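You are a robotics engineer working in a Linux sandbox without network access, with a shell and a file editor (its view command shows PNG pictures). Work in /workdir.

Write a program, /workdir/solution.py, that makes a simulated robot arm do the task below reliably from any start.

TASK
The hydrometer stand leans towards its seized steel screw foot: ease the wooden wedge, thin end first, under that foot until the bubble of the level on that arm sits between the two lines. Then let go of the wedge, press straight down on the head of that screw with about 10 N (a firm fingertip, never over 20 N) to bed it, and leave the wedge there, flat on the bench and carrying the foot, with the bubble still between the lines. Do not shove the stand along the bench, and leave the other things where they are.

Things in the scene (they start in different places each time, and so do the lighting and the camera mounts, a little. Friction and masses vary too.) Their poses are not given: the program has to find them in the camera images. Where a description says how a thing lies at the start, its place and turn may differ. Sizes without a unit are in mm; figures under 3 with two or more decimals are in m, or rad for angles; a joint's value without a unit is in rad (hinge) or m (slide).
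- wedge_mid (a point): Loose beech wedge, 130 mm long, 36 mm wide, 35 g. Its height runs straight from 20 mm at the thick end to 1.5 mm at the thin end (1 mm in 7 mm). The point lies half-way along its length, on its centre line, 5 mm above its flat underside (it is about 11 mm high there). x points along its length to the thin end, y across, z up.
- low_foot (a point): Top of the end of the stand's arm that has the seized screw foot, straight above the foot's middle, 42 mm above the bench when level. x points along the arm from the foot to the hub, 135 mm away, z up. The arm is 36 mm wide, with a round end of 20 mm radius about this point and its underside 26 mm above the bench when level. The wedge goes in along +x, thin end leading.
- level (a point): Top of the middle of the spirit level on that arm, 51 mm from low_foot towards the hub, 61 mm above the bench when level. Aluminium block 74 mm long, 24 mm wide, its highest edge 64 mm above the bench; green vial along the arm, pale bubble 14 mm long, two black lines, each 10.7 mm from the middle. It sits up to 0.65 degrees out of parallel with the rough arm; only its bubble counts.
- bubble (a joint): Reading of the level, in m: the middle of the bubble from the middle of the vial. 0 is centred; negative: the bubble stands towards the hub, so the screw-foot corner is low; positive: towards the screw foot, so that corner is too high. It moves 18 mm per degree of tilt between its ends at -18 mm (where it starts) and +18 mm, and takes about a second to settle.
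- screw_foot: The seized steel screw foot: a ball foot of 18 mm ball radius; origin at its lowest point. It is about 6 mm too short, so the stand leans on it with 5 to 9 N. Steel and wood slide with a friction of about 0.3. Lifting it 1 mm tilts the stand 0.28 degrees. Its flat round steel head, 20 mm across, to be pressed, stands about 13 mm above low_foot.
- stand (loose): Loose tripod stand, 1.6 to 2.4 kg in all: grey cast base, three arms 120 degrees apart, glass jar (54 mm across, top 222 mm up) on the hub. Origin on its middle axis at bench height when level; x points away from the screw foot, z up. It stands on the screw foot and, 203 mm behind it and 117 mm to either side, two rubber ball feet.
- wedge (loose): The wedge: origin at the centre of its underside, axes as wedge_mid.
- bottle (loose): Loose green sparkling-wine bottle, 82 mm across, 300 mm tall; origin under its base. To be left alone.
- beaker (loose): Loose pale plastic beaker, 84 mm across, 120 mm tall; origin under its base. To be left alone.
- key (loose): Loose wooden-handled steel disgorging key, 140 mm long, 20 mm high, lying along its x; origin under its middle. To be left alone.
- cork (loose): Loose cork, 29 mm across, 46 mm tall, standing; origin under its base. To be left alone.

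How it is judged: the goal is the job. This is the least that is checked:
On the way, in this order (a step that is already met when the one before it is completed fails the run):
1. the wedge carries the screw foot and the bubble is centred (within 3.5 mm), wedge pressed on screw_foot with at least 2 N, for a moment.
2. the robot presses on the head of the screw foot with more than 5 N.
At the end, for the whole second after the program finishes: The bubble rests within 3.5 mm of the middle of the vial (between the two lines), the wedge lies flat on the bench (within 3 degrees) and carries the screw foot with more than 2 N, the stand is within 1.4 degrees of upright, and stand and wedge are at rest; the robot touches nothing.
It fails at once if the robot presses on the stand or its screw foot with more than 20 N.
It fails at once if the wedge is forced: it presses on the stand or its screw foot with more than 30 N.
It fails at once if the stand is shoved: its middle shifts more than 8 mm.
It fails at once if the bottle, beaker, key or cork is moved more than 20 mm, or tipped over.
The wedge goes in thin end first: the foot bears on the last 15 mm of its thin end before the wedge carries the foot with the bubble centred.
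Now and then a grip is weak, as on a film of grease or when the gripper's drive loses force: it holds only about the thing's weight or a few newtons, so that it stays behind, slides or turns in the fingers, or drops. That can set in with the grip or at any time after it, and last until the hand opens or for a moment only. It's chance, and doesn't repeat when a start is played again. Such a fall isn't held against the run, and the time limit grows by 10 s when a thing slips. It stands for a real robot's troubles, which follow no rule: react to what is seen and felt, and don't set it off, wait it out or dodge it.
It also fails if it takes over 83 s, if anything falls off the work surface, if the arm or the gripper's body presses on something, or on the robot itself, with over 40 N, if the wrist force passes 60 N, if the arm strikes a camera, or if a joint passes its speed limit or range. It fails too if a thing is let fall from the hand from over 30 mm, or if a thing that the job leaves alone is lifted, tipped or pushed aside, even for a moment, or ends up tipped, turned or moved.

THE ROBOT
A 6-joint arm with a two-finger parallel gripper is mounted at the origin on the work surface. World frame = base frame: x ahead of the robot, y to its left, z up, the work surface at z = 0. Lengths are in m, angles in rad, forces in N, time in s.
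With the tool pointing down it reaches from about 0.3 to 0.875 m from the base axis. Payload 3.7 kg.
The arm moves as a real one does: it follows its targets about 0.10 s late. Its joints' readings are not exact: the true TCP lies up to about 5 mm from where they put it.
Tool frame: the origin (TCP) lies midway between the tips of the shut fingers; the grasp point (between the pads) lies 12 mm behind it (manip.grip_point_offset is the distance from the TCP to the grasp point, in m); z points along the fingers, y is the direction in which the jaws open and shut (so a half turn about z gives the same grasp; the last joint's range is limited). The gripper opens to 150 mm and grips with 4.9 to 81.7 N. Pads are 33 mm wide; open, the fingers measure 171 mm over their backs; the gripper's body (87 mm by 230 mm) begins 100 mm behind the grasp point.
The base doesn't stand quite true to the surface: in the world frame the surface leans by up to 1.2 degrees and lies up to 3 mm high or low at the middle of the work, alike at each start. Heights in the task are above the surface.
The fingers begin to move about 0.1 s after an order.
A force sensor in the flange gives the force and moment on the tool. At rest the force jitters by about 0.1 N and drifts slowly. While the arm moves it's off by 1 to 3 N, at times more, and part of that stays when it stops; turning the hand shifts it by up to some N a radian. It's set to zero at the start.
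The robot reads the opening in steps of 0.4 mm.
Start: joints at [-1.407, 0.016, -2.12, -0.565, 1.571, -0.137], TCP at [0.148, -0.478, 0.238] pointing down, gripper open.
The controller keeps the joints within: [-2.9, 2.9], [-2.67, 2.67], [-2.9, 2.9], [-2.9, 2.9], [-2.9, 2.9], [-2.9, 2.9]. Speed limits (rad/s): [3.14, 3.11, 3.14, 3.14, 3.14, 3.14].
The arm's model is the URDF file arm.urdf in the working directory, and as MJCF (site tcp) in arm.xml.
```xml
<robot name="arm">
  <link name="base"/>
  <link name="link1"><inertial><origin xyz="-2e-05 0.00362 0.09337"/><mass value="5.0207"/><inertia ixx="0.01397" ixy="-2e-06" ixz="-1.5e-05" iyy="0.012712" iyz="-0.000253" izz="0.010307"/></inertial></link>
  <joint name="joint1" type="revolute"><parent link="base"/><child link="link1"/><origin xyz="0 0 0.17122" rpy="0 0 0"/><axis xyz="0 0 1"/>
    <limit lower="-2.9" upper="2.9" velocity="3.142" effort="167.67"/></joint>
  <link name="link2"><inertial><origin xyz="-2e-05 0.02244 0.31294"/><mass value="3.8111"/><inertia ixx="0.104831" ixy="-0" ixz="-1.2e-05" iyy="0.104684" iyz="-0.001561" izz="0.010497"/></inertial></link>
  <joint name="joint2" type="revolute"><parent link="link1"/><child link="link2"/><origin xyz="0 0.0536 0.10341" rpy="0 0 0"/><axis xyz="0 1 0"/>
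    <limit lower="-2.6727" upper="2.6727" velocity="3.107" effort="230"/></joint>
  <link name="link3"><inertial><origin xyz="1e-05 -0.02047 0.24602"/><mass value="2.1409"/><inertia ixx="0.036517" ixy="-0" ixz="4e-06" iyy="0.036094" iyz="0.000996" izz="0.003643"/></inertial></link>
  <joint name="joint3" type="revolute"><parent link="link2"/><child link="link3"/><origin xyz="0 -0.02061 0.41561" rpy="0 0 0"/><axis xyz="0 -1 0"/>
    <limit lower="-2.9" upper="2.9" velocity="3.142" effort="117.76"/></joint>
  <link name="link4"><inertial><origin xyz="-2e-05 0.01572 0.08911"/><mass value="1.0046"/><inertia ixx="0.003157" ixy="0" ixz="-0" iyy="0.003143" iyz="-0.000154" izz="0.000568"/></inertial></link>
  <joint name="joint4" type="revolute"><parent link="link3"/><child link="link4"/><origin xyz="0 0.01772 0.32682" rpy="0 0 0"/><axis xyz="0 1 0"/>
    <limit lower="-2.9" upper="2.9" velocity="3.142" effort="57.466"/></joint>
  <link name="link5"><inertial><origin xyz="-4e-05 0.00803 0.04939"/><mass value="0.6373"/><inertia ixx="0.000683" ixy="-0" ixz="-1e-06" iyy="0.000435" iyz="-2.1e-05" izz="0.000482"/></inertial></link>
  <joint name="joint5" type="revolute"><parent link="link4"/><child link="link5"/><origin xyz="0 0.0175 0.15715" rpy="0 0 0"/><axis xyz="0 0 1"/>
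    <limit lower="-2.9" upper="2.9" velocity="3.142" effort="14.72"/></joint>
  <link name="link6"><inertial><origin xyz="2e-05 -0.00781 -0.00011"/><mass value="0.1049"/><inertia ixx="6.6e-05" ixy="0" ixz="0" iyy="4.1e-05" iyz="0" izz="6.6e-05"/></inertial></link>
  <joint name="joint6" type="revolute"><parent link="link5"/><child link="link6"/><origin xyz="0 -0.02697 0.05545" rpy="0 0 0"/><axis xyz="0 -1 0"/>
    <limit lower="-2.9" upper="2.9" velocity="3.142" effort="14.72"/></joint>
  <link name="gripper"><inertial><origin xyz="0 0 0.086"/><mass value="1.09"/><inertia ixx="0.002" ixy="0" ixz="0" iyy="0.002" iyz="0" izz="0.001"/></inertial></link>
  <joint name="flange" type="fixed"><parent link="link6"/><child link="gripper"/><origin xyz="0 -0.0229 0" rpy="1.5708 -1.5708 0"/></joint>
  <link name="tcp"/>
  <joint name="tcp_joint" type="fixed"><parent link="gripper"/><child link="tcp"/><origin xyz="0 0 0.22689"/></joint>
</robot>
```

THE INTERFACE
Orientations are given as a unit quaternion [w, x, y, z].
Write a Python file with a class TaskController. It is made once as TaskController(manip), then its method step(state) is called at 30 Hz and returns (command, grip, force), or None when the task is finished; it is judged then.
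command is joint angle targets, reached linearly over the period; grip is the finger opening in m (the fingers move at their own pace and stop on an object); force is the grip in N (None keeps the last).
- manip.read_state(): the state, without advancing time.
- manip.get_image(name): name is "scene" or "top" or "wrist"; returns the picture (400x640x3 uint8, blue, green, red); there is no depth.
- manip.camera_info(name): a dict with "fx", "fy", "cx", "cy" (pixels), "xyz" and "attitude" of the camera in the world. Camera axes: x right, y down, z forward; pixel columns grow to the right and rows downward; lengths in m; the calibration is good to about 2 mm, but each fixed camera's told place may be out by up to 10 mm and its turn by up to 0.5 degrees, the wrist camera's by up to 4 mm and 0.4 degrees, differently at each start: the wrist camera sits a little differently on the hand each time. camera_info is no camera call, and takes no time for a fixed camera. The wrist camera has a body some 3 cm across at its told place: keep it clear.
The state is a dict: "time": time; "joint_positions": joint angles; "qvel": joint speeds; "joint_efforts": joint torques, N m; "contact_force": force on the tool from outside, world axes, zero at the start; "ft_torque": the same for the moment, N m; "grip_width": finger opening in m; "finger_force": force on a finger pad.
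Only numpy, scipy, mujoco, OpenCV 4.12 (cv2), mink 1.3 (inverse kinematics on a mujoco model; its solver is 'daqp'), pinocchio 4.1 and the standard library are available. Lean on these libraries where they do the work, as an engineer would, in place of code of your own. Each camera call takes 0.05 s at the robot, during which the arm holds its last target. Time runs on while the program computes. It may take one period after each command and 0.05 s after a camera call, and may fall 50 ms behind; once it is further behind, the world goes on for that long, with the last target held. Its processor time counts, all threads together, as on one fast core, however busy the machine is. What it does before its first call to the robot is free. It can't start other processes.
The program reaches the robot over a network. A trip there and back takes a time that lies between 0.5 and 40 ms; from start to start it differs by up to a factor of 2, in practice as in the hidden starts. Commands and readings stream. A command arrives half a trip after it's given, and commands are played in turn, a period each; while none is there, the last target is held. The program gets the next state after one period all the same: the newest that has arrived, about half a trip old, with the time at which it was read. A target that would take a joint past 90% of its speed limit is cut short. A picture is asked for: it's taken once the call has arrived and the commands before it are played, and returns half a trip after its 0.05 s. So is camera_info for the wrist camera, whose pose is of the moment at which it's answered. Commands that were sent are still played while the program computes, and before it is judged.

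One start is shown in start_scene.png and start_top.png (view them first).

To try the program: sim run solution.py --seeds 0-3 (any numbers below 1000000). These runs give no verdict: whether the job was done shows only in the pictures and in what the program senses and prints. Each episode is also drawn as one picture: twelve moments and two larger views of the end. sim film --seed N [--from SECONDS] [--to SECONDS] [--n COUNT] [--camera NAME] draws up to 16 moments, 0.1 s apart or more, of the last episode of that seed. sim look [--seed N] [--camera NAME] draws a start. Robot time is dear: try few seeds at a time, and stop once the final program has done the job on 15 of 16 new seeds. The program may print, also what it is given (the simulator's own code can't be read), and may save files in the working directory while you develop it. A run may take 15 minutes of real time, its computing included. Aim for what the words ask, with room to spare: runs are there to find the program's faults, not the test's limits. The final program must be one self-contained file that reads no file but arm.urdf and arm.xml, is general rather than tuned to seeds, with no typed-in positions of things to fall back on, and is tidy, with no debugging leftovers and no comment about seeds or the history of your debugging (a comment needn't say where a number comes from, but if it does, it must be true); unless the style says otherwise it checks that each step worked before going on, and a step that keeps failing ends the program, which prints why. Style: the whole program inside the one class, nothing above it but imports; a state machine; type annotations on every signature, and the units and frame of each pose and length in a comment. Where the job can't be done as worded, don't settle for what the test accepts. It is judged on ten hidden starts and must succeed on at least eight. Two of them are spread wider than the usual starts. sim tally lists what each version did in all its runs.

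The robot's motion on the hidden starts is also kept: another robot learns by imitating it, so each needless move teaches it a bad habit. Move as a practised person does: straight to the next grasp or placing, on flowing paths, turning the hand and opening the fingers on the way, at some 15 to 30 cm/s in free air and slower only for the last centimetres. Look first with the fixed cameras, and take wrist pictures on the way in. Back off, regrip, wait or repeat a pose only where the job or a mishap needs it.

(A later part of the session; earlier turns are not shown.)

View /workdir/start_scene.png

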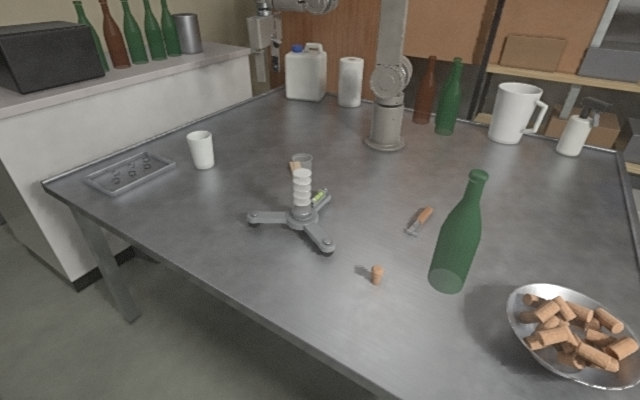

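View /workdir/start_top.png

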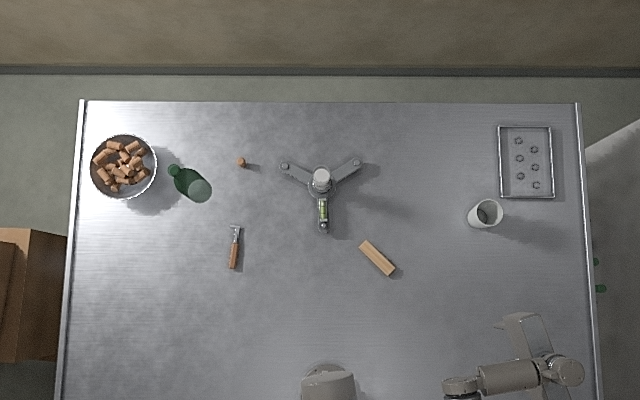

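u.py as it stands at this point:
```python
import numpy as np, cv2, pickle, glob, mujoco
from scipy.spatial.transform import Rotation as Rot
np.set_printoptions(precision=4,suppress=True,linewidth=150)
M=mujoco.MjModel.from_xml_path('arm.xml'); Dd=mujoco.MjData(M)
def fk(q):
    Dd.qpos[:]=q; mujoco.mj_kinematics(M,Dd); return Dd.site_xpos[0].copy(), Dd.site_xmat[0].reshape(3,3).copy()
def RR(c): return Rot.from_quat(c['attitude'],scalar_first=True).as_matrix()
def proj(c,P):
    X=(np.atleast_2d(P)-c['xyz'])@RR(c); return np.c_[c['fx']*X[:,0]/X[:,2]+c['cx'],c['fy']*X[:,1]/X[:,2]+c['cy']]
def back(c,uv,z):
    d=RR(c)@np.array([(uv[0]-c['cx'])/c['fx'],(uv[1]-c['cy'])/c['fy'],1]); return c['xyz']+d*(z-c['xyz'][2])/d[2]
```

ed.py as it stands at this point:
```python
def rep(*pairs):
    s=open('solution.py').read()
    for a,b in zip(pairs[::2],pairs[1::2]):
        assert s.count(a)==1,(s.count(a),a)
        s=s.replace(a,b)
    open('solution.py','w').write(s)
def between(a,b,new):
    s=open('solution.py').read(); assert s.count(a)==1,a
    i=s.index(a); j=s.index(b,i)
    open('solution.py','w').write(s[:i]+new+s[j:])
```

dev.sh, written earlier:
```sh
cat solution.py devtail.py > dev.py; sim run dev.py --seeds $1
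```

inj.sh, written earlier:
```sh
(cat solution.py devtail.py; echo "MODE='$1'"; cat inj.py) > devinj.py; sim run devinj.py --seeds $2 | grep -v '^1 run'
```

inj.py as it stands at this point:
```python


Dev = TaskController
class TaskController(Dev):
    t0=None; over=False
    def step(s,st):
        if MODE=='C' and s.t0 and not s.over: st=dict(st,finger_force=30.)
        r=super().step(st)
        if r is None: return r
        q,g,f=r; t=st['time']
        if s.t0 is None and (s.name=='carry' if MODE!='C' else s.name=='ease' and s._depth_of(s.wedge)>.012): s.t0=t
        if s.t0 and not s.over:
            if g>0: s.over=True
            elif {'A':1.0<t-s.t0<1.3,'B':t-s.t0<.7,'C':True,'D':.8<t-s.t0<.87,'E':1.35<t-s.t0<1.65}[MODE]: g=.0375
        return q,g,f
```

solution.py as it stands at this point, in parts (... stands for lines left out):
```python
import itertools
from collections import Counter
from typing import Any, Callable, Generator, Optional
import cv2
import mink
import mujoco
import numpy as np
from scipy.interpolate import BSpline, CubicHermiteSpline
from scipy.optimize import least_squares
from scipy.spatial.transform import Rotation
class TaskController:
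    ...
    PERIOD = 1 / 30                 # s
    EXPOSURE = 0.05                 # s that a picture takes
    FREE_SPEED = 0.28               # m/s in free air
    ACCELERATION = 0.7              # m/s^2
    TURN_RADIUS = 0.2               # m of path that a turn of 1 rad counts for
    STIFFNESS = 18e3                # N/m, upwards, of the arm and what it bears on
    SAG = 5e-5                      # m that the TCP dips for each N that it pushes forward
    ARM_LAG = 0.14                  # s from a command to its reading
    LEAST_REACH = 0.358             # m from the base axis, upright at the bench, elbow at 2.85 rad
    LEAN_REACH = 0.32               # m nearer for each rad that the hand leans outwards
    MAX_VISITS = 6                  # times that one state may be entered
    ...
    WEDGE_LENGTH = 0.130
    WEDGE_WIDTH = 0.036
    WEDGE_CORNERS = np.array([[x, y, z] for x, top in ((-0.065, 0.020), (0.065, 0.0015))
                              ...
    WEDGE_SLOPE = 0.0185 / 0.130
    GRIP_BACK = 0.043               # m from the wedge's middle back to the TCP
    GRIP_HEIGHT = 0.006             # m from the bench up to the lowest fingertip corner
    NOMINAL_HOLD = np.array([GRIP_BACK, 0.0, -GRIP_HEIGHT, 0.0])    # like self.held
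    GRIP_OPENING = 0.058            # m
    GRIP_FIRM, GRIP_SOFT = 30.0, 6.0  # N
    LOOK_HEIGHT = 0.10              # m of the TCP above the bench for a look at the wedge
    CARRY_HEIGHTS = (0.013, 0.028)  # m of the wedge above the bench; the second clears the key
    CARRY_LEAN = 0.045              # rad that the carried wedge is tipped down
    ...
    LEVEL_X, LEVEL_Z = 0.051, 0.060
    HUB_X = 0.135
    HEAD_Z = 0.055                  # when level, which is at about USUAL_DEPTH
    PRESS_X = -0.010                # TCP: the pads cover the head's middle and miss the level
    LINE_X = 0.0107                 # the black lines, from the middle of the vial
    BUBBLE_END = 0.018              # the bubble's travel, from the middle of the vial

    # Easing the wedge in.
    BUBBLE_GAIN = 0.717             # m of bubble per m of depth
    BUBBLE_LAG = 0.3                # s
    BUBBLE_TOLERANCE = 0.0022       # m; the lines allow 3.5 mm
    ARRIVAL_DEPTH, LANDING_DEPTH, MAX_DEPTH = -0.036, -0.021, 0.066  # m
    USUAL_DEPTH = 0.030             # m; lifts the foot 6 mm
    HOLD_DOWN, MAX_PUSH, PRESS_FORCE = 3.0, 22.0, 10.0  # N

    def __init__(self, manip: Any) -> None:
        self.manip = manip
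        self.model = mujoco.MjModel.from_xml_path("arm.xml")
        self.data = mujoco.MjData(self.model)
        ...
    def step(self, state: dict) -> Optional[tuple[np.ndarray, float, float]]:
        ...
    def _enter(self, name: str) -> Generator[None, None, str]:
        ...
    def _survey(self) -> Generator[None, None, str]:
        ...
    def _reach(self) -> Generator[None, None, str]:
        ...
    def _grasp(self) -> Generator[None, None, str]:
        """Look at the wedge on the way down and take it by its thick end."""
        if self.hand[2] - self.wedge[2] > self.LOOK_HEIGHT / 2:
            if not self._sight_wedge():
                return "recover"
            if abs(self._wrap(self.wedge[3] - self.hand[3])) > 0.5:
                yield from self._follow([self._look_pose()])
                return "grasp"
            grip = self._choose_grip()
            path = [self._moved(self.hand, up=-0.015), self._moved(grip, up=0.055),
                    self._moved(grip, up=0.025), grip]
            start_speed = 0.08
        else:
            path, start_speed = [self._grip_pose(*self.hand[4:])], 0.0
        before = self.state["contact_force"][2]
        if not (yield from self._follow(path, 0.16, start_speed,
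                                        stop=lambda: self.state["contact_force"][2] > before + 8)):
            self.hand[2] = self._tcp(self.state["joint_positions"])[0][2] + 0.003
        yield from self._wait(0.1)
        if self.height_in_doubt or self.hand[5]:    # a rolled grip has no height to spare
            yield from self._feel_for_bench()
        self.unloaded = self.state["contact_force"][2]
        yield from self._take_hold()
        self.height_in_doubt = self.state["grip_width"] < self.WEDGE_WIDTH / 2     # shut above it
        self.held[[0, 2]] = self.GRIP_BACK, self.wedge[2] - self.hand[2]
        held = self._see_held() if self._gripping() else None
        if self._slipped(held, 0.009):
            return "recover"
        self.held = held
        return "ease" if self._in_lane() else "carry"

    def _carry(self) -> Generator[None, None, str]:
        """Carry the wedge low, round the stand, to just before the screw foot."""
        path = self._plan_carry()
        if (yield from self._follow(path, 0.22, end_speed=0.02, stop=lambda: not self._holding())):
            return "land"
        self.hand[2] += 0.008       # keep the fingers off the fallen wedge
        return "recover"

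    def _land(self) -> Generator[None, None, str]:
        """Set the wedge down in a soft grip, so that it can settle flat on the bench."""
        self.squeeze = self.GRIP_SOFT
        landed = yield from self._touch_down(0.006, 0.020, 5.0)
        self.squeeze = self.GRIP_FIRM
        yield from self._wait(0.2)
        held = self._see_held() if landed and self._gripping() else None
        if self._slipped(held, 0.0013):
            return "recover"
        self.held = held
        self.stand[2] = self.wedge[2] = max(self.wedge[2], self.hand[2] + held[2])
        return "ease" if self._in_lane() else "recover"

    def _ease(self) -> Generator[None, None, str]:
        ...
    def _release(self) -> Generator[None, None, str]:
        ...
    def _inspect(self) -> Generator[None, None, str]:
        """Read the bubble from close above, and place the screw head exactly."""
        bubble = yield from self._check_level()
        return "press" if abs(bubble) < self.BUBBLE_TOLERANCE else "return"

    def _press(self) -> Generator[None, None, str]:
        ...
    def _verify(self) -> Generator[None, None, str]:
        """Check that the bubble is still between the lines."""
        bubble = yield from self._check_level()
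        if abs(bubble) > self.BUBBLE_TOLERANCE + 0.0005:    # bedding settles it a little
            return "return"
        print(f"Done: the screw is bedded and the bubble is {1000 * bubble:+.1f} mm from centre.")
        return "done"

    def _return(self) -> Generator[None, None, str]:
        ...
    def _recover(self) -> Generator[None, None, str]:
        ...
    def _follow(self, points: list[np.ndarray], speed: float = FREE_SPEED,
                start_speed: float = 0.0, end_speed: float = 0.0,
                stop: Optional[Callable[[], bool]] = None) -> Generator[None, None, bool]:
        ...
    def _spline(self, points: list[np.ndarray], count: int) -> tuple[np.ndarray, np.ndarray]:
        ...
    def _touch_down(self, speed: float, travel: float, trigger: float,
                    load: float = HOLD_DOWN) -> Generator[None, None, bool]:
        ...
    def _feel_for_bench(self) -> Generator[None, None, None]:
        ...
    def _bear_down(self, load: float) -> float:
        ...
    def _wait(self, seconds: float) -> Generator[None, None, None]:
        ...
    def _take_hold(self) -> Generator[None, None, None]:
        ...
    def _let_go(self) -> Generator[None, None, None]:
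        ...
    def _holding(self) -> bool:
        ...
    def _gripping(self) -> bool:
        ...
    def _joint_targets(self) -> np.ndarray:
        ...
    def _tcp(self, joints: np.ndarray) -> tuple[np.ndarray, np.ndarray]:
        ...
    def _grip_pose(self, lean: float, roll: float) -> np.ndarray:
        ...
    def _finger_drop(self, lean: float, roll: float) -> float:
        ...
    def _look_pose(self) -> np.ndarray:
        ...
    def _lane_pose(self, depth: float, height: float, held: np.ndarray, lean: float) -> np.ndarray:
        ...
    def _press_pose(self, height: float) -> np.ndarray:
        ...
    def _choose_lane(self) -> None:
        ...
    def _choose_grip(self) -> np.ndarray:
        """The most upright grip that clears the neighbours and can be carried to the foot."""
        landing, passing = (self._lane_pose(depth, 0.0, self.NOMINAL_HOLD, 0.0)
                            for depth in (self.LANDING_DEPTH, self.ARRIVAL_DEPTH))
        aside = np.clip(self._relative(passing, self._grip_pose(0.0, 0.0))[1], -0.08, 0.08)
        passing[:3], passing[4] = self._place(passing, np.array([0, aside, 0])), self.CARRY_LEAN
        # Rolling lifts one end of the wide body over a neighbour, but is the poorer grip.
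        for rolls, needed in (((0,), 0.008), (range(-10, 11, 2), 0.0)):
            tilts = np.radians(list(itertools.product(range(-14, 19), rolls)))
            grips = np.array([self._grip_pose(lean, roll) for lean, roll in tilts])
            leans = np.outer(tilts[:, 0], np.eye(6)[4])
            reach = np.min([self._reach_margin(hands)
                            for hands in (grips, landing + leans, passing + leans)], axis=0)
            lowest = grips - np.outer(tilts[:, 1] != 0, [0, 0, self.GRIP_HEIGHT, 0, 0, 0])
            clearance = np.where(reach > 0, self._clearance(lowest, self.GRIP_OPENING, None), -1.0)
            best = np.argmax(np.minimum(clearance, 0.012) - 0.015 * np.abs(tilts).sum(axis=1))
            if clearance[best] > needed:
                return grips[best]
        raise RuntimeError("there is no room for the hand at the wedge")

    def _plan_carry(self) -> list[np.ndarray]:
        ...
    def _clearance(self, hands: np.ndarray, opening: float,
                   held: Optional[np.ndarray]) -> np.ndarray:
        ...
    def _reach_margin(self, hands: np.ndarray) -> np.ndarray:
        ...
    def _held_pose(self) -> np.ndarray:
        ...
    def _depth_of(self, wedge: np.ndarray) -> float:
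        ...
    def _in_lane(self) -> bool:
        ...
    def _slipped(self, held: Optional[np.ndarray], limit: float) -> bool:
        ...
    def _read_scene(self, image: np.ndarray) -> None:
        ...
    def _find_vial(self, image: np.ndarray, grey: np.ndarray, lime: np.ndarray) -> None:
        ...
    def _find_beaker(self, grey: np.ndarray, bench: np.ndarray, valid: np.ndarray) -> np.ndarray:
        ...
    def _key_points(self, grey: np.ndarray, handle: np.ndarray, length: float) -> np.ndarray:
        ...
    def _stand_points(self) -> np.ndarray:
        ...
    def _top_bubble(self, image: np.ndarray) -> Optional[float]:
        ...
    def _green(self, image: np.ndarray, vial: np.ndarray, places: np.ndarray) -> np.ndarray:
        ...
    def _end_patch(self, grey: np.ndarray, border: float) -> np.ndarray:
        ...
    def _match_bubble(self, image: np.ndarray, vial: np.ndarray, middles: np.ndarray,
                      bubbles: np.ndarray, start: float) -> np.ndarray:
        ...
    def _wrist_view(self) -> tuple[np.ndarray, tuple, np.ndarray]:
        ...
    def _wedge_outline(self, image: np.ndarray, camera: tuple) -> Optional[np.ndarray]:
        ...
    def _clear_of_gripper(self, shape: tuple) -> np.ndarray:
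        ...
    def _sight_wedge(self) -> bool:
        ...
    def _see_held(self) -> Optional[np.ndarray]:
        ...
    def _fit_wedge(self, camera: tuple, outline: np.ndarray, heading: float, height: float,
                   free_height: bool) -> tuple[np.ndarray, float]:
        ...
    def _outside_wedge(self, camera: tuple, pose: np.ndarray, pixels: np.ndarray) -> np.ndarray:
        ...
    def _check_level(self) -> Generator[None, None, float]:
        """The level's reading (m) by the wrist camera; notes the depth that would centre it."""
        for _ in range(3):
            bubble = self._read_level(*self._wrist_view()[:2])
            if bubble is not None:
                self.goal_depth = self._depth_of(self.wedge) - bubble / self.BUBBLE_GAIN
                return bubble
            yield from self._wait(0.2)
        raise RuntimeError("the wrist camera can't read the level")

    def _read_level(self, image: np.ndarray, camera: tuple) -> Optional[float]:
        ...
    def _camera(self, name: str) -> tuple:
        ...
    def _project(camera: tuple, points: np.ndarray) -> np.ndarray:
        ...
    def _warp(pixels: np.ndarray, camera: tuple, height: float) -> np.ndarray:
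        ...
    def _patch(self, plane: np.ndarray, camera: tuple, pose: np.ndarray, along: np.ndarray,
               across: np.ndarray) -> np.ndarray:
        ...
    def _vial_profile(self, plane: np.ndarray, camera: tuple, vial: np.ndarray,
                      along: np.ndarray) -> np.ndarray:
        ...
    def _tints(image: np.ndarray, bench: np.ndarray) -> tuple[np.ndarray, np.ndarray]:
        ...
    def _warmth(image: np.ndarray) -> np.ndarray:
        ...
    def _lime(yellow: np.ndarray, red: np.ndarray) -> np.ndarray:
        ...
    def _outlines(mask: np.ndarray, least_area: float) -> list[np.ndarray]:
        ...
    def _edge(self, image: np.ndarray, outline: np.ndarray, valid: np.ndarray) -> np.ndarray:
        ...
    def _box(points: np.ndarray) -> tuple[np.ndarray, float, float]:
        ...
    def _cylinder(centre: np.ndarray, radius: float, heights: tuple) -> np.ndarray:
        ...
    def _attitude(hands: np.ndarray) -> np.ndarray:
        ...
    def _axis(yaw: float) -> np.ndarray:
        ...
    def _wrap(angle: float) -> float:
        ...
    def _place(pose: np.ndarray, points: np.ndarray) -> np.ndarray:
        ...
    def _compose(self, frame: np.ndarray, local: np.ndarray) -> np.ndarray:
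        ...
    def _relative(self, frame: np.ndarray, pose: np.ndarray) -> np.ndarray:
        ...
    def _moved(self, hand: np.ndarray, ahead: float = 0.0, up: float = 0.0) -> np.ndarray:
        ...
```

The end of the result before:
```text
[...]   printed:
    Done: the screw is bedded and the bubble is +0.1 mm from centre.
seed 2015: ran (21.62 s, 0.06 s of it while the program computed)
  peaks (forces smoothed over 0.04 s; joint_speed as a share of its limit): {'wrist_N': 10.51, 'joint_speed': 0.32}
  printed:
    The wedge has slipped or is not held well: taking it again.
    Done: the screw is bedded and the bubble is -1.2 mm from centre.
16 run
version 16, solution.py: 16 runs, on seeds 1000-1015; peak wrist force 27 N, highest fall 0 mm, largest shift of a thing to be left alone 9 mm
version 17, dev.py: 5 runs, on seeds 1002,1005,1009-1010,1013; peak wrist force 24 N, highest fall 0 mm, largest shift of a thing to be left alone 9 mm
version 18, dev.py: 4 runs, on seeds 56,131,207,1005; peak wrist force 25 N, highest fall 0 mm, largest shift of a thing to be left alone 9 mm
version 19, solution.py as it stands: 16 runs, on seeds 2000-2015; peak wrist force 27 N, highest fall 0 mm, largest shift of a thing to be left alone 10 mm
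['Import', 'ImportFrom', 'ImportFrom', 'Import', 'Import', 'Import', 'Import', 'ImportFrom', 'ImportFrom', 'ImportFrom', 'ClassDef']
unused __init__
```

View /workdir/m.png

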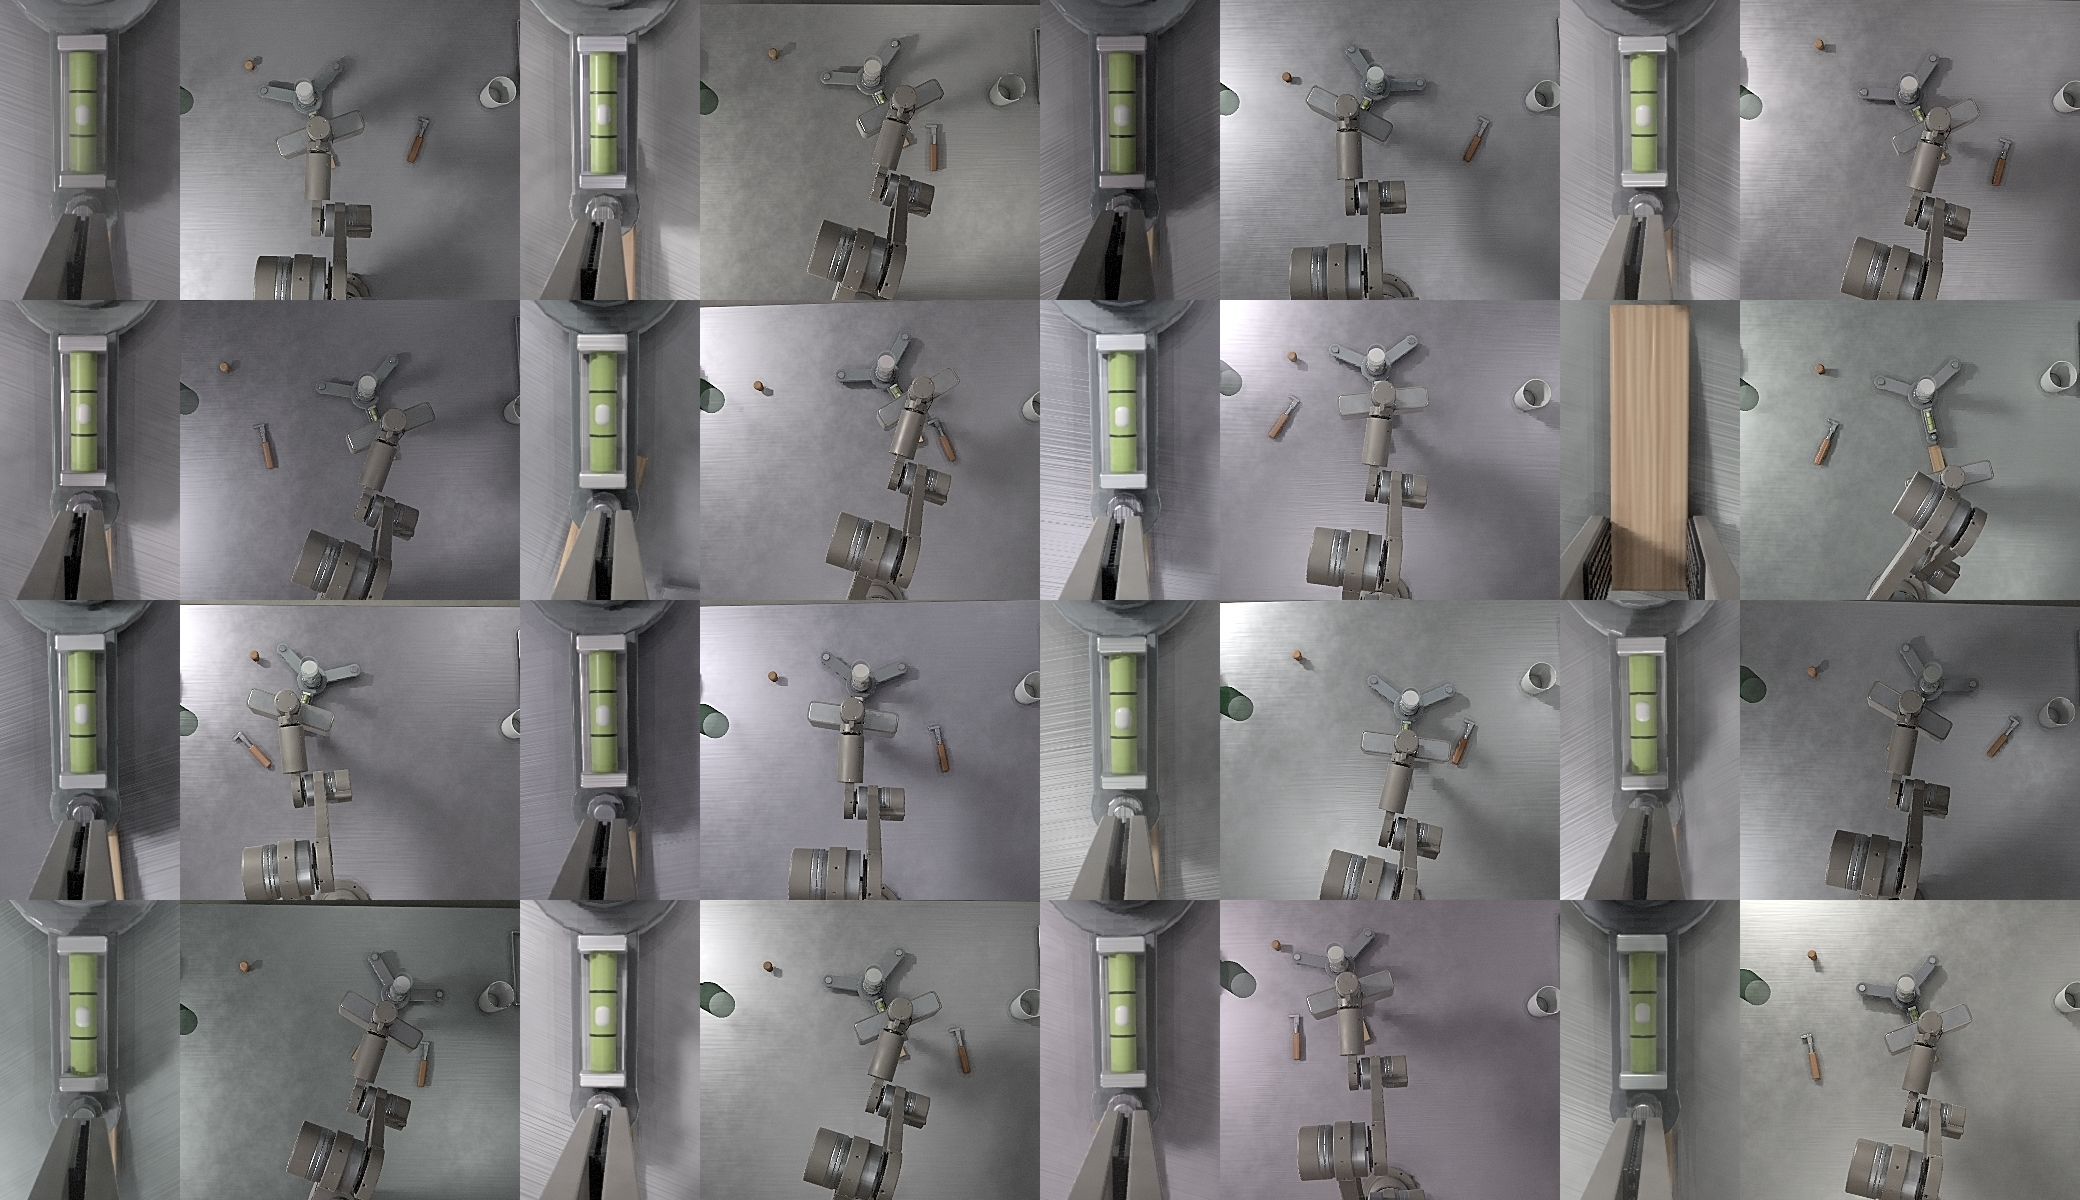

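```bash
cd /workdir; sim tally; sh dev.sh 2007; sim tally | tail -2; ls -t d | head -1
```

```text
versions 1-7: 26 runs
version 8, devinj.py: 1 runs, on seeds 7; peak wrist force 51 N, highest fall 10 mm, largest shift of a thing to be left alone 5 mm
version 9, devinj.py: 1 runs, on seeds 8; peak wrist force 18 N, highest fall 0 mm, largest shift of a thing to be left alone 8 mm
version 10, devinj.py: 1 runs, on seeds 9; peak wrist force 18 N, highest fall 0 mm, largest shift of a thing to be left alone 5 mm
version 11, devinj.py: 1 runs, on seeds 10; peak wrist force 13 N, highest fall 11 mm, largest shift of a thing to be left alone 9 mm
version 12, devinj.py: 1 runs, on seeds 11; peak wrist force 10 N, highest fall 1 mm, largest shift of a thing to be left alone 5 mm
version 13, devinj.py: 1 runs, on seeds 7; peak wrist force 12 N, highest fall 5 mm, largest shift of a thing to be left alone 5 mm
version 14, devinj.py: 1 runs, on seeds 12; peak wrist force 23 N, highest fall 0 mm, largest shift of a thing to be left alone 9 mm
version 15, devinj.py: 1 runs, on seeds 13; peak wrist force 11 N, highest fall 0 mm, largest shift of a thing to be left alone 5 mm
version 16, solution.py: 16 runs, on seeds 1000-1015; peak wrist force 27 N, highest fall 0 mm, largest shift of a thing to be left alone 9 mm
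version 17, dev.py: 5 runs, on seeds 1002,1005,1009-1010,1013; peak wrist force 24 N, highest fall 0 mm, largest shift of a thing to be left alone 9 mm
version 18, dev.py: 4 runs, on seeds 56,131,207,1005; peak wrist force 25 N, highest fall 0 mm, largest shift of a thing to be left alone 9 mm
version 19, solution.py as it stands: 16 runs, on seeds 2000-2015; peak wrist force 27 N, highest fall 0 mm, largest shift of a thing to be left alone 10 mm
seed 2007: ran (17.12 s, 0.09 s of it while the program computed)
  peaks (forces smoothed over 0.04 s; joint_speed as a share of its limit): {'wrist_N': 10.64, 'joint_speed': 0.34}
  printed:
    carry hand [ 0.3665 -0.2432 -0.     -0.1954  0.      0.    ] held [ 0.0422 -0.0036 -0.006   0.    ] wz -0.006
    ease hand [ 0.3453 -0.1275  0.0004  0.244   0.015   0.    ] held [ 0.0424 -0.0035 -0.006   0.    ] wz -0.0056
    level 1.1 stand fix [  3.7  -2.7  -0.  -10.8] depth 29.9 aside -3.0
    level 0.5 stand fix [-0.2  0.3  0.  -2.8] depth 30.1 aside -2.7
    Done: the screw is bedded and the bubble is +0.5 mm from centre.
    reach@0.2 grasp@2.2 H-0.8 carry@3.5 land@4.7 H0.2 ease@5.9 H0.0 (5:-19.4) H0.0 (13:-17.4) (16:-15.0) H0.0 (20:-12.0) (24:-10.0) (27:-8.0) H0.0 (30:-5.2) (32:-3.0) (33:-1.0) (34:-0.2) H0.0 release@11.1 inspect@12.2 press@12.2 verify@15.7
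    grasp Fz [-1.1  2.3] dFxy 1.6; carry Fz [-1.5  0.8] dFxy 1.8; land Fz [-0.8  7.2] dFxy 2.3; ease Fz [-0.2  7.2] dFxy 10.9; press Fz [-2.3 10.1] dFxy 5.4; headerr 0.8 shove 0.2 id 316313
seed 2007 drawn, picture: /workdir/pics/film_76_2007.png
1 run
version 18, dev.py: 5 runs, on seeds 56,131,207,1005,2007; peak wrist force 25 N, highest fall 0 mm, largest shift of a thing to be left alone 9 mm
version 19, solution.py as it stands: 16 runs, on seeds 2000-2015; peak wrist force 27 N, highest fall 0 mm, largest shift of a thing to be left alone 10 mm
r_316313.pk
```

```bash
cd /workdir; ls pics/*2007*; cp $(ls -tr pics/*_2007.png | head -1) m.png; python3 - <<'E'
from u import *
from solution import TaskController as T
# image shift of cork, key, bottle, beaker between the first and the last top picture of each logged run
worst=[]
for f in sorted(glob.glob('d/r_*')):
    R=pickle.load(open(f,'rb')); P=[p for p in R['P'] if p['n']=='top']
    if len(P)<3: continue
    t=T(None); t.top=R['top']; C=[]
    cyl,key=t._cylinder,t._key_points
    t._cylinder=lambda c,r,h:(C.append(np.r_[c[:2],h[-1]/2]) if r in(.016,.041,.042) else None,cyl(c,r,h))[1]
    t._key_points=lambda g,h,l:(C.append(np.r_[h[:2],.01]),key(g,h,l))[1]
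    t._read_scene(P[0]['im']); a,b=(cv2.cvtColor(p['im'],cv2.COLOR_BGR2GRAY) for p in (P[0],P[-1])); o=[]
    for c in C:
        u,v=t._project(t.top,c).round().astype(int)
        _,sc,_,l=cv2.minMaxLoc(cv2.matchTemplate(b[v-19:v+20,u-19:u+20],a[v-14:v+15,u-14:u+15],cv2.TM_CCOEFF_NORMED))
        o.append(int(max(abs(l[0]-5),abs(l[1]-5))) if sc>.6 else '?')
    print(f[4:10],o,end='; ')
E
```

View /workdir/m.png

```text
pics/film_75_2007.png
pics/film_76_2007.png
265062 [0, 0, 0, 0, 0]; 269101 [0, 0, 0, 0, 0]; 270958 [0, 0, 0, 0, 0, 0]; 274200 [0, 0, 0, 0, 0, 0]; 275819 [0, 0, 0, 0, 0, 0]; 277515 ['?', 0, 0, 1, 0]; 279797 [0, 0, 0, 0, 0]; 280876 [0, 0, 0, 0, 0, 0]; 281239 [0, 0, 0, 0, 0]; 282515 [0, 0, 0, 0, 0]; 283925 [0, 0, 0, 0, 0]; 284000 [0, 0, 0, 0, 0]; 288731 [0, 0, 0, 0, 0]; 290603 [0, 0, 0, 0]; 291756 [0, 0, 0, 0, 0]; 295485 [0, 0, 0, 0, 0, 0]; 296488 [0, 0, 0, 0, 0, 0]; 298948 [0, 0, 0, 0, 0, 0]; 301028 [0, 2, 0, 0, 0, 0]; 301998 [0, 0, 0, 0, 0]; 302432 [0, 0, 0, 0, 0]; 303049 [0, 0, 0, 0, 0]; 305292 [0, 0, 0, 0]; 306120 [0, 0, 0, 0, 0]; 306575 [0, '?', 0, 0, 0, 0]; 308159 [0, 0, 0, 0, 0]; 316313 [0, 0, 0, 0, 0]; 317474 [0, '?', 0, 0, 0];
```

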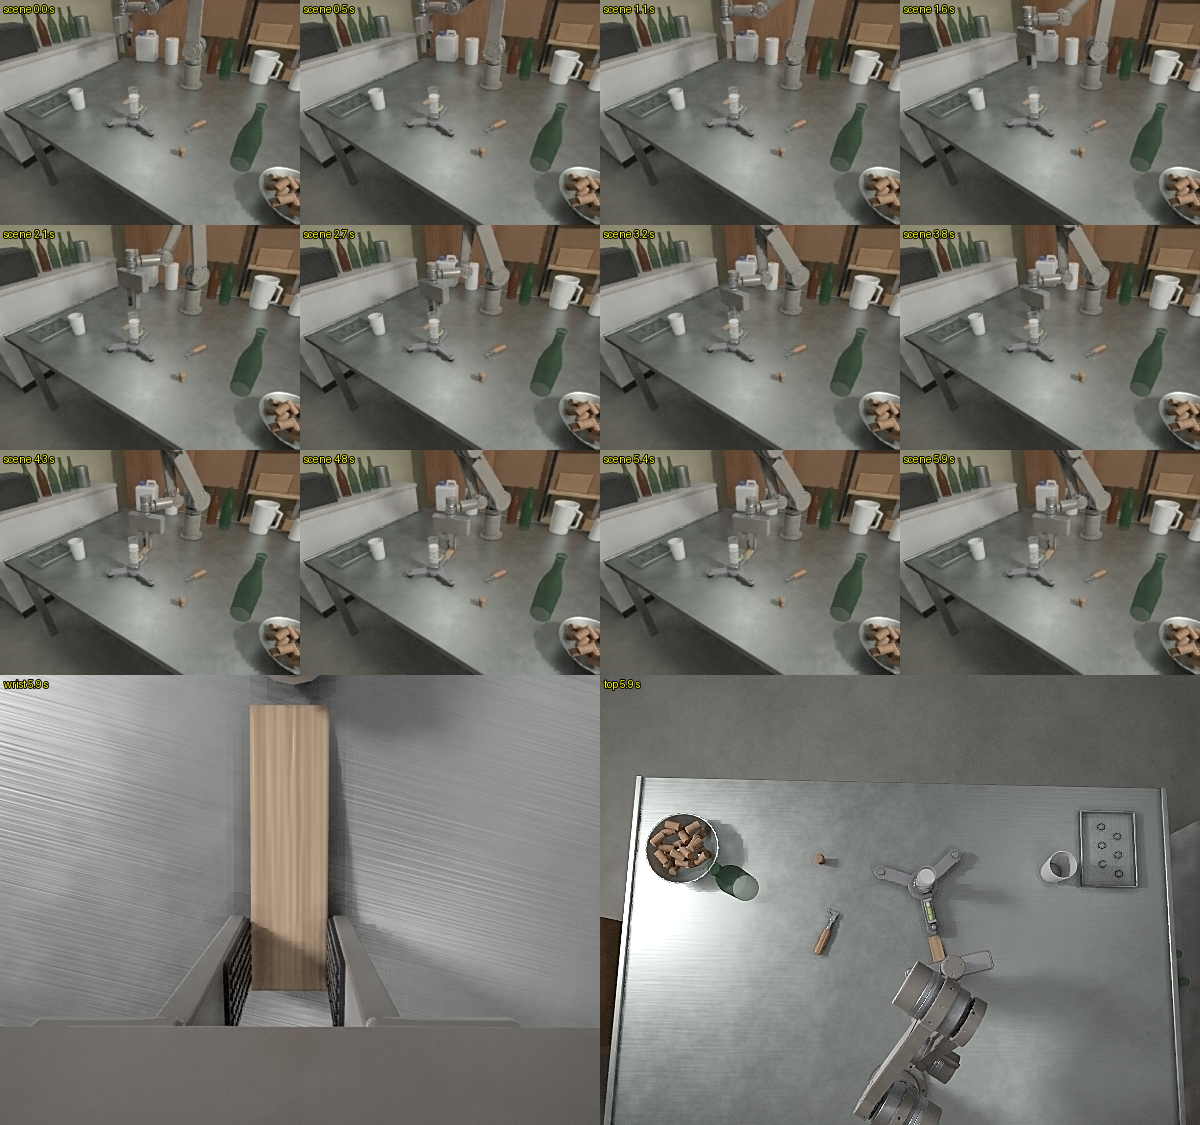

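```bash
cd /workdir; cat > e19.py <<'E'
from ed import *
between('        if (yield from self._follow(path, 0.22','    def _land','''        before = self.state["contact_force"][2]
        for _ in self._follow(path, 0.22, end_speed=0.02):
            if not self._holding() or self.state["contact_force"][2] > before + 16.0:
                self.hand[2] += 0.008       # keep the fingers off the fallen wedge
                return "recover"
            if np.linalg.norm((path[-1] - self.hand)[:3]) < 0.045:
                self.squeeze = self.GRIP_SOFT
            yield
        return "land"

''')
rep('''        """Set the wedge down in a soft grip, so that it can settle flat on the bench."""
        self.squeeze = self.GRIP_SOFT
''','''        """Set the wedge down in the soft grip, which lets it settle flat on the bench."""
''',
'''    BUBBLE_TOLERANCE = 0.0022       # m; the lines allow 3.5 mm
''','''    BUBBLE_TOLERANCE = 0.0022       # m; the lines allow 3.5 mm
    BEDDING = 0.0006                # m that the bubble goes back when the screw is pressed
''',
'abs(bubble) < self.BUBBLE_TOLERANCE else','abs(bubble - self.BEDDING) < self.BUBBLE_TOLERANCE else',
'''self.BUBBLE_TOLERANCE + 0.0005:    # bedding settles it a little''','''self.BUBBLE_TOLERANCE + self.BEDDING / 2:''',
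'''                self.goal_depth = self._depth_of(self.wedge) - bubble / self.BUBBLE_GAIN
''','''                to_go = (self.BEDDING - bubble) / self.BUBBLE_GAIN
                self.goal_depth = self._depth_of(self.wedge) + to_go
''','(range(-10, 11, 2), 0.0))','(range(-10, 11, 2), 0.003))')
E
python3 e19.py
python3 - <<'E'
from u import *
R=pickle.load(open('d/r_301028.pk','rb')); P=[p for p in R['P'] if p['n']=='top']
cv2.imwrite('m.png',np.hstack([cv2.resize(p['im'][140:280,150:290],None,fx=5,fy=5) for p in (P[0],P[-1])]))
s=open('inj.py').read()
s=s.replace("if MODE=='C' and s.t0","if (MODE=='C' or MODE=='F' and s.name=='carry') and s.t0").replace("'E':","'F':.55<t-s.t0<.66,'E':").replace("g=.0375","g=.0375 if MODE!='F' else .0362")
open('inj.py','w').write(s)
E
sh inj.sh F 2007
```

View /workdir/m.png

```text
seed 2007: ran (17.76 s, 0.11 s of it while the program computed)
  peaks (forces smoothed over 0.04 s; joint_speed as a share of its limit): {'wrist_N': 10.68, 'joint_speed': 0.34}
  printed:
    carry hand [ 0.3665 -0.2432 -0.     -0.1954  0.      0.    ] held [ 0.042  -0.0036 -0.006   0.    ] wz -0.006
    The wedge has slipped or is not held well: taking it again.
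    ease hand [ 3.446e-01 -1.269e-01  2.000e-04  2.388e-01  1.500e-02  0.000e+00] held [ 0.0426 -0.0037 -0.0062  0.    ] wz -0.006
    level 1.1 stand fix [  3.1  -2.9   0.  -11.1] depth 30.2 aside -2.9
    level 0.5 stand fix [ 0.3  0.5  0.  -2.9] depth 29.9 aside -2.5
    Done: the screw is bedded and the bubble is +0.5 mm from centre.
    reach@0.2 grasp@2.2 H-1.0 carry@3.5 land@4.7 H1.6 recover@5.5 grasp@5.9 H-0.4 ease@6.5 H0.0 (5:-19.2) (9:-18.6) H0.0 (12:-16.6) (16:-14.4) H0.0 (23:-10.2) (27:-8.2) H0.0 (30:-5.2) (31:-2.8) (33:-1.0) (33:-0.2) H0.0 release@11.8 inspect@13.0 press@13.0 verify@16.4
    grasp Fz [-1.4  1.7] dFxy 1.4; carry Fz [-1.1  1. ] dFxy 2.4; land Fz [-1.1  7.4] dFxy 2.9; ease Fz [-1.6  7.8] dFxy 9.9; press Fz [-2.1 10.1] dFxy 5.5; headerr 1.3 shove 0.2 id 316313
seed 2007 drawn, picture: /workdir/pics/film_77_2007.png
```

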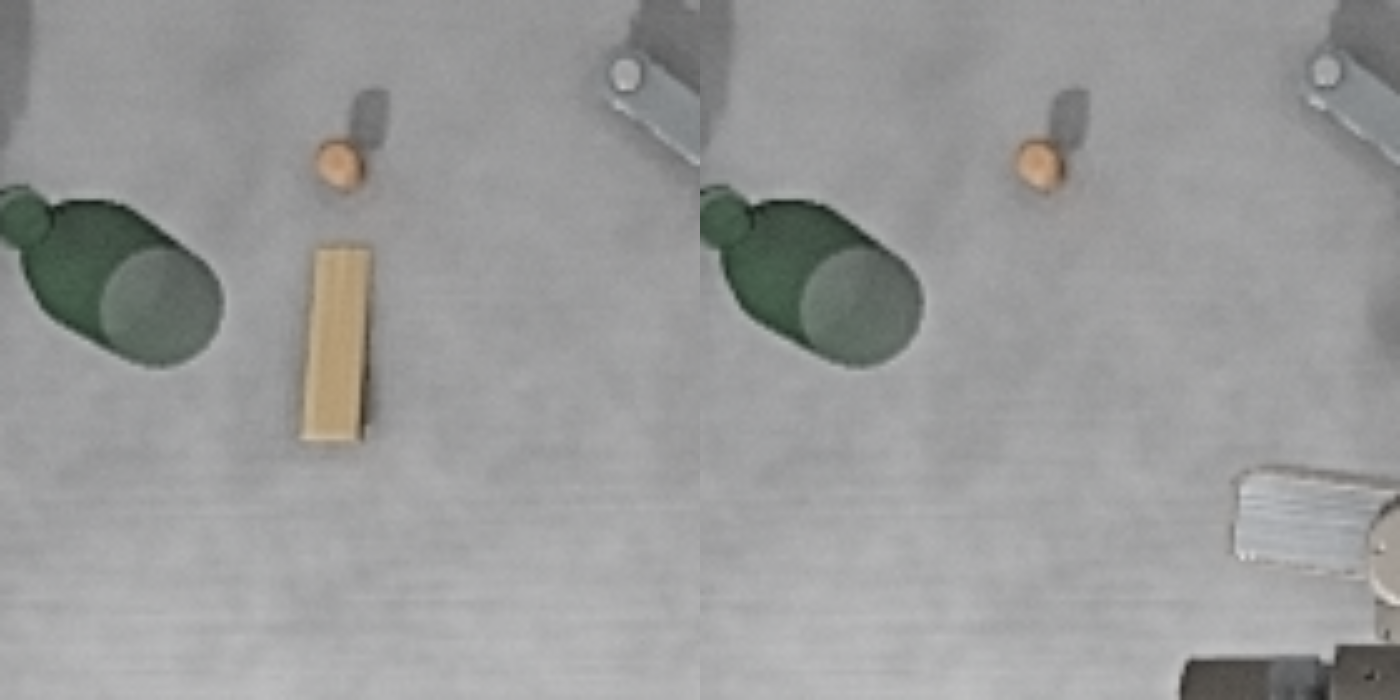

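```bash
cd /workdir; awk 'length>100{print FNR": "$0}' solution.py; grep -n -i -E 'seed|debug|todo' solution.py; sim run solution.py --seeds 3000-3015 | grep -v -E 'drawn|printed'; sim tally | tail -1; python3 - <<'E'
import cv2,numpy as np,glob
I=[]
for s in range(3000,3016):
    im=cv2.imread(glob.glob(f'pics/film_*_{s}.png')[0]); I.append(np.hstack([im[700:1000,200:380],im[790:1090,740:1080]]))
cv2.imwrite('m.png',np.vstack([np.hstack(I[k*4:k*4+4]) for k in range(4)]))
E
```

View /workdir/m.png

```text
seed 3000: ran (20.32 s, 0.07 s of it while the program computed)
  peaks (forces smoothed over 0.04 s; joint_speed as a share of its limit): {'wrist_N': 11.11, 'joint_speed': 0.27}
    Done: the screw is bedded and the bubble is -0.2 mm from centre.
seed 3001: ran (18.96 s, 0.07 s of it while the program computed)
  peaks (forces smoothed over 0.04 s; joint_speed as a share of its limit): {'wrist_N': 25.03, 'joint_speed': 0.29}
    Done: the screw is bedded and the bubble is -0.6 mm from centre.
seed 3002: ran (18.86 s, 0.07 s of it while the program computed)
  peaks (forces smoothed over 0.04 s; joint_speed as a share of its limit): {'wrist_N': 13.47, 'joint_speed': 0.25}
    Done: the screw is bedded and the bubble is +0.4 mm from centre.
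seed 3003: ran (17.97 s, 0.07 s of it while the program computed)
  peaks (forces smoothed over 0.04 s; joint_speed as a share of its limit): {'wrist_N': 12.17, 'joint_speed': 0.28}
    Done: the screw is bedded and the bubble is +0.3 mm from centre.
seed 3004: ran (19.37 s, 0.06 s of it while the program computed)
  peaks (forces smoothed over 0.04 s; joint_speed as a share of its limit): {'wrist_N': 14.15, 'joint_speed': 0.23}
    Done: the screw is bedded and the bubble is -0.9 mm from centre.
seed 3005: ran (22.87 s, 0.06 s of it while the program computed)
  peaks (forces smoothed over 0.04 s; joint_speed as a share of its limit): {'wrist_N': 11.82, 'joint_speed': 0.3}
    The wedge has slipped or is not held well: taking it again.
    Done: the screw is bedded and the bubble is -1.5 mm from centre.
seed 3006: ran (19.16 s, 0.06 s of it while the program computed)
  peaks (forces smoothed over 0.04 s; joint_speed as a share of its limit): {'wrist_N': 11.49, 'joint_speed': 0.26}
    Done: the screw is bedded and the bubble is -0.3 mm from centre.
seed 3007: ran (20.9 s, 0.06 s of it while the program computed)
  peaks (forces smoothed over 0.04 s; joint_speed as a share of its limit): {'wrist_N': 12.79, 'joint_speed': 0.27}
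    Done: the screw is bedded and the bubble is -0.4 mm from centre.
seed 3008: ran (17.12 s, 0.05 s of it while the program computed)
  peaks (forces smoothed over 0.04 s; joint_speed as a share of its limit): {'wrist_N': 12.71, 'joint_speed': 0.29}
    Done: the screw is bedded and the bubble is -1.3 mm from centre.
seed 3009: ran (18.26 s, 0.06 s of it while the program computed)
  peaks (forces smoothed over 0.04 s; joint_speed as a share of its limit): {'wrist_N': 14.07, 'joint_speed': 0.27}
    Done: the screw is bedded and the bubble is -0.2 mm from centre.
seed 3010: ran (20.61 s, 0.05 s of it while the program computed)
  peaks (forces smoothed over 0.04 s; joint_speed as a share of its limit): {'wrist_N': 15.45, 'joint_speed': 0.24}
    Done: the screw is bedded and the bubble is +0.1 mm from centre.
seed 3011: ran (19.4 s, 0.05 s of it while the program computed)
  peaks (forces smoothed over 0.04 s; joint_speed as a share of its limit): {'wrist_N': 10.68, 'joint_speed': 0.24}
    Done: the screw is bedded and the bubble is +0.1 mm from centre.
seed 3012: ran (19.61 s, 0.05 s of it while the program computed)
  peaks (forces smoothed over 0.04 s; joint_speed as a share of its limit): {'wrist_N': 11.71, 'joint_speed': 0.25}
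    Done: the screw is bedded and the bubble is -0.2 mm from centre.
seed 3013: ran (17.97 s, 0.06 s of it while the program computed)
  peaks (forces smoothed over 0.04 s; joint_speed as a share of its limit): {'wrist_N': 12.3, 'joint_speed': 0.24}
    Done: the screw is bedded and the bubble is -0.4 mm from centre.
seed 3014: ran (22.03 s, 0.07 s of it while the program computed)
  peaks (forces smoothed over 0.04 s; joint_speed as a share of its limit): {'wrist_N': 13.44, 'joint_speed': 0.28}
    The wedge has slipped or is not held well: taking it again.
    Done: the screw is bedded and the bubble is +0.6 mm from centre.
seed 3015: ran (17.61 s, 0.07 s of it while the program computed)
  peaks (forces smoothed over 0.04 s; joint_speed as a share of its limit): {'wrist_N': 12.2, 'joint_speed': 0.32}
    Done: the screw is bedded and the bubble is +0.5 mm from centre.
16 run
version 21, solution.py as it stands: 16 runs, on seeds 3000-3015; peak wrist force 25 N, highest fall 0 mm, largest shift of a thing to be left alone 10 mm
```

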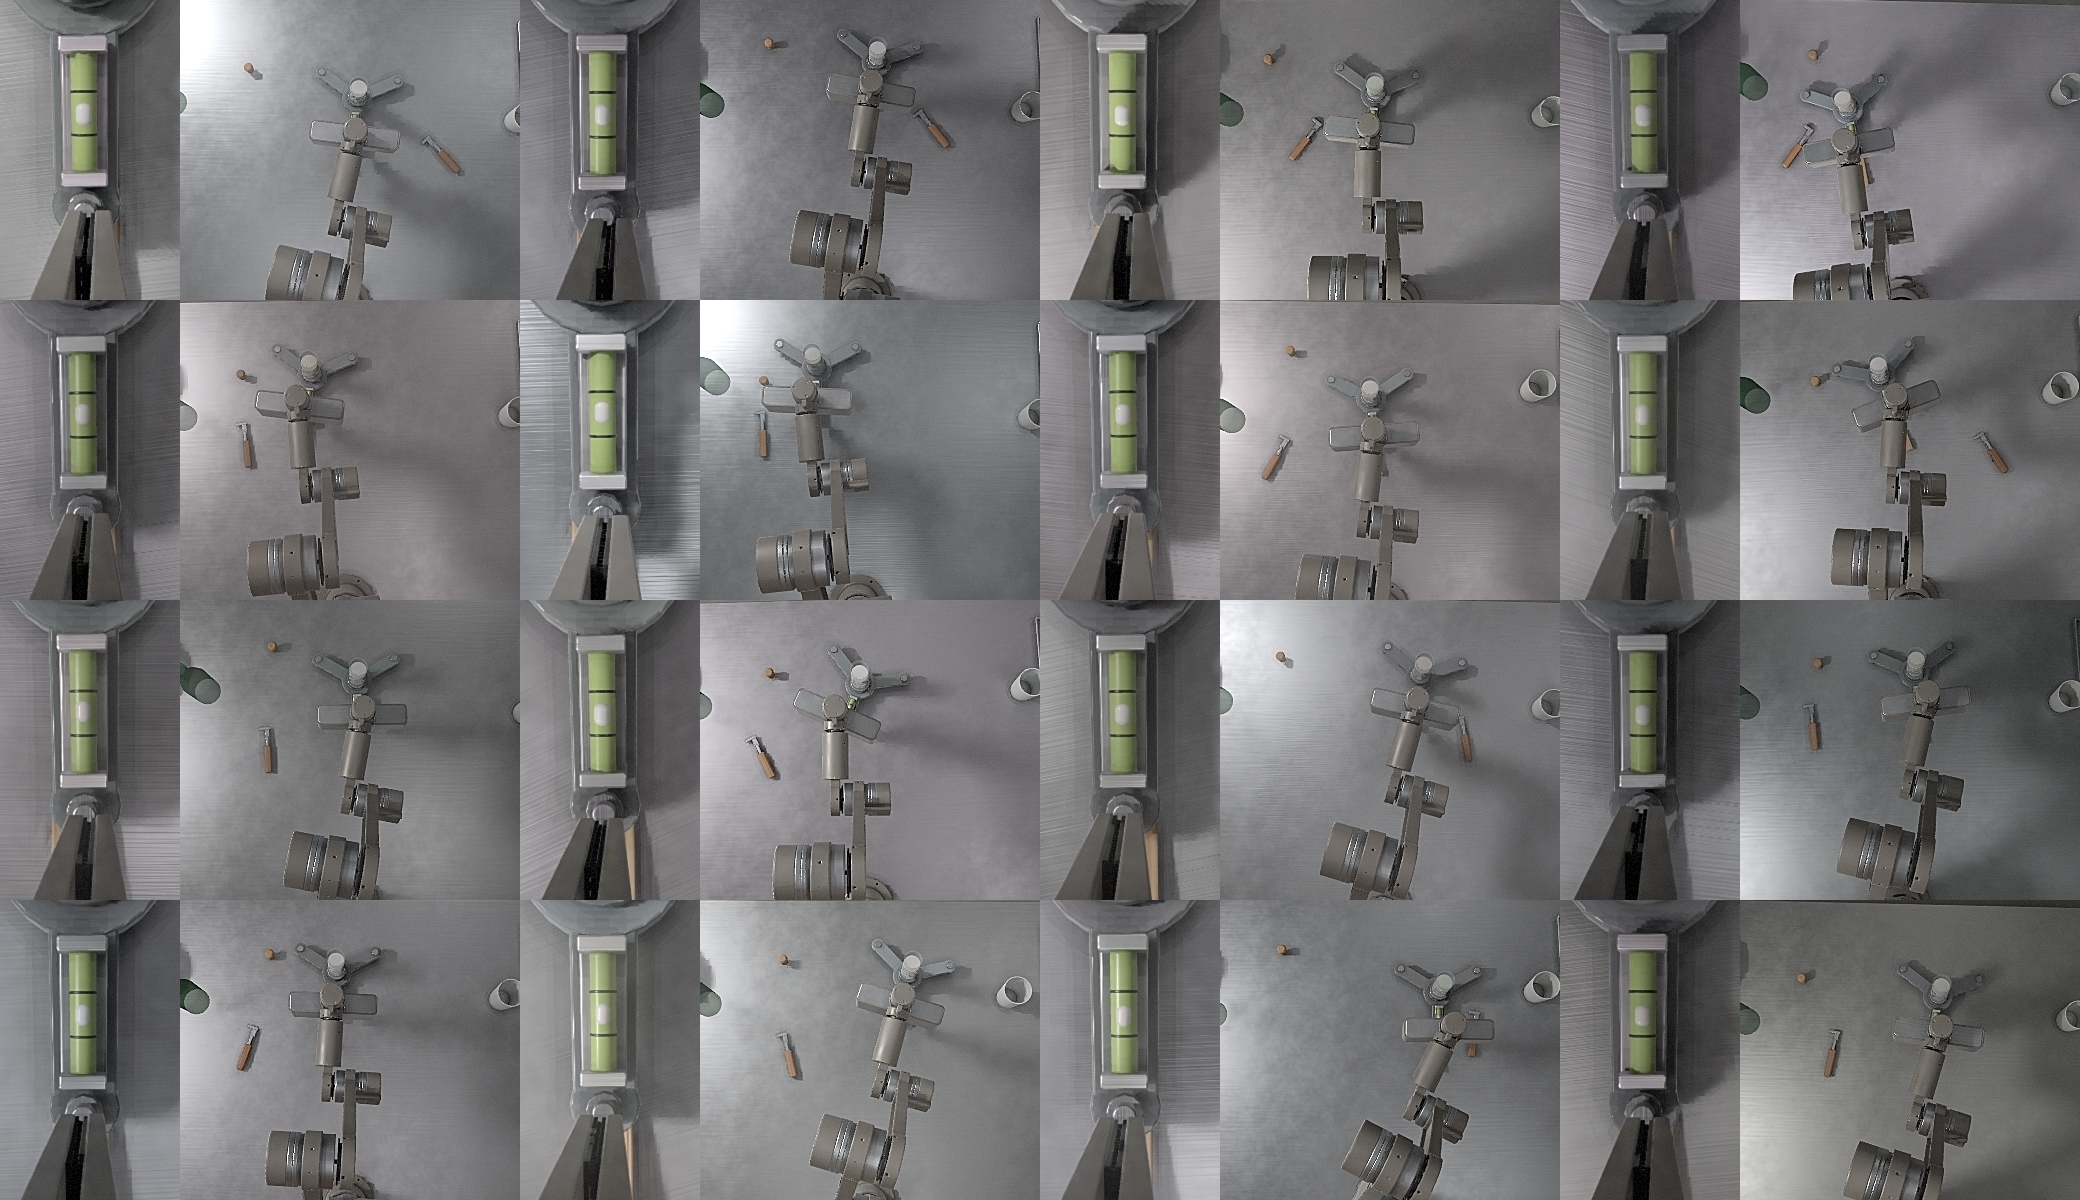

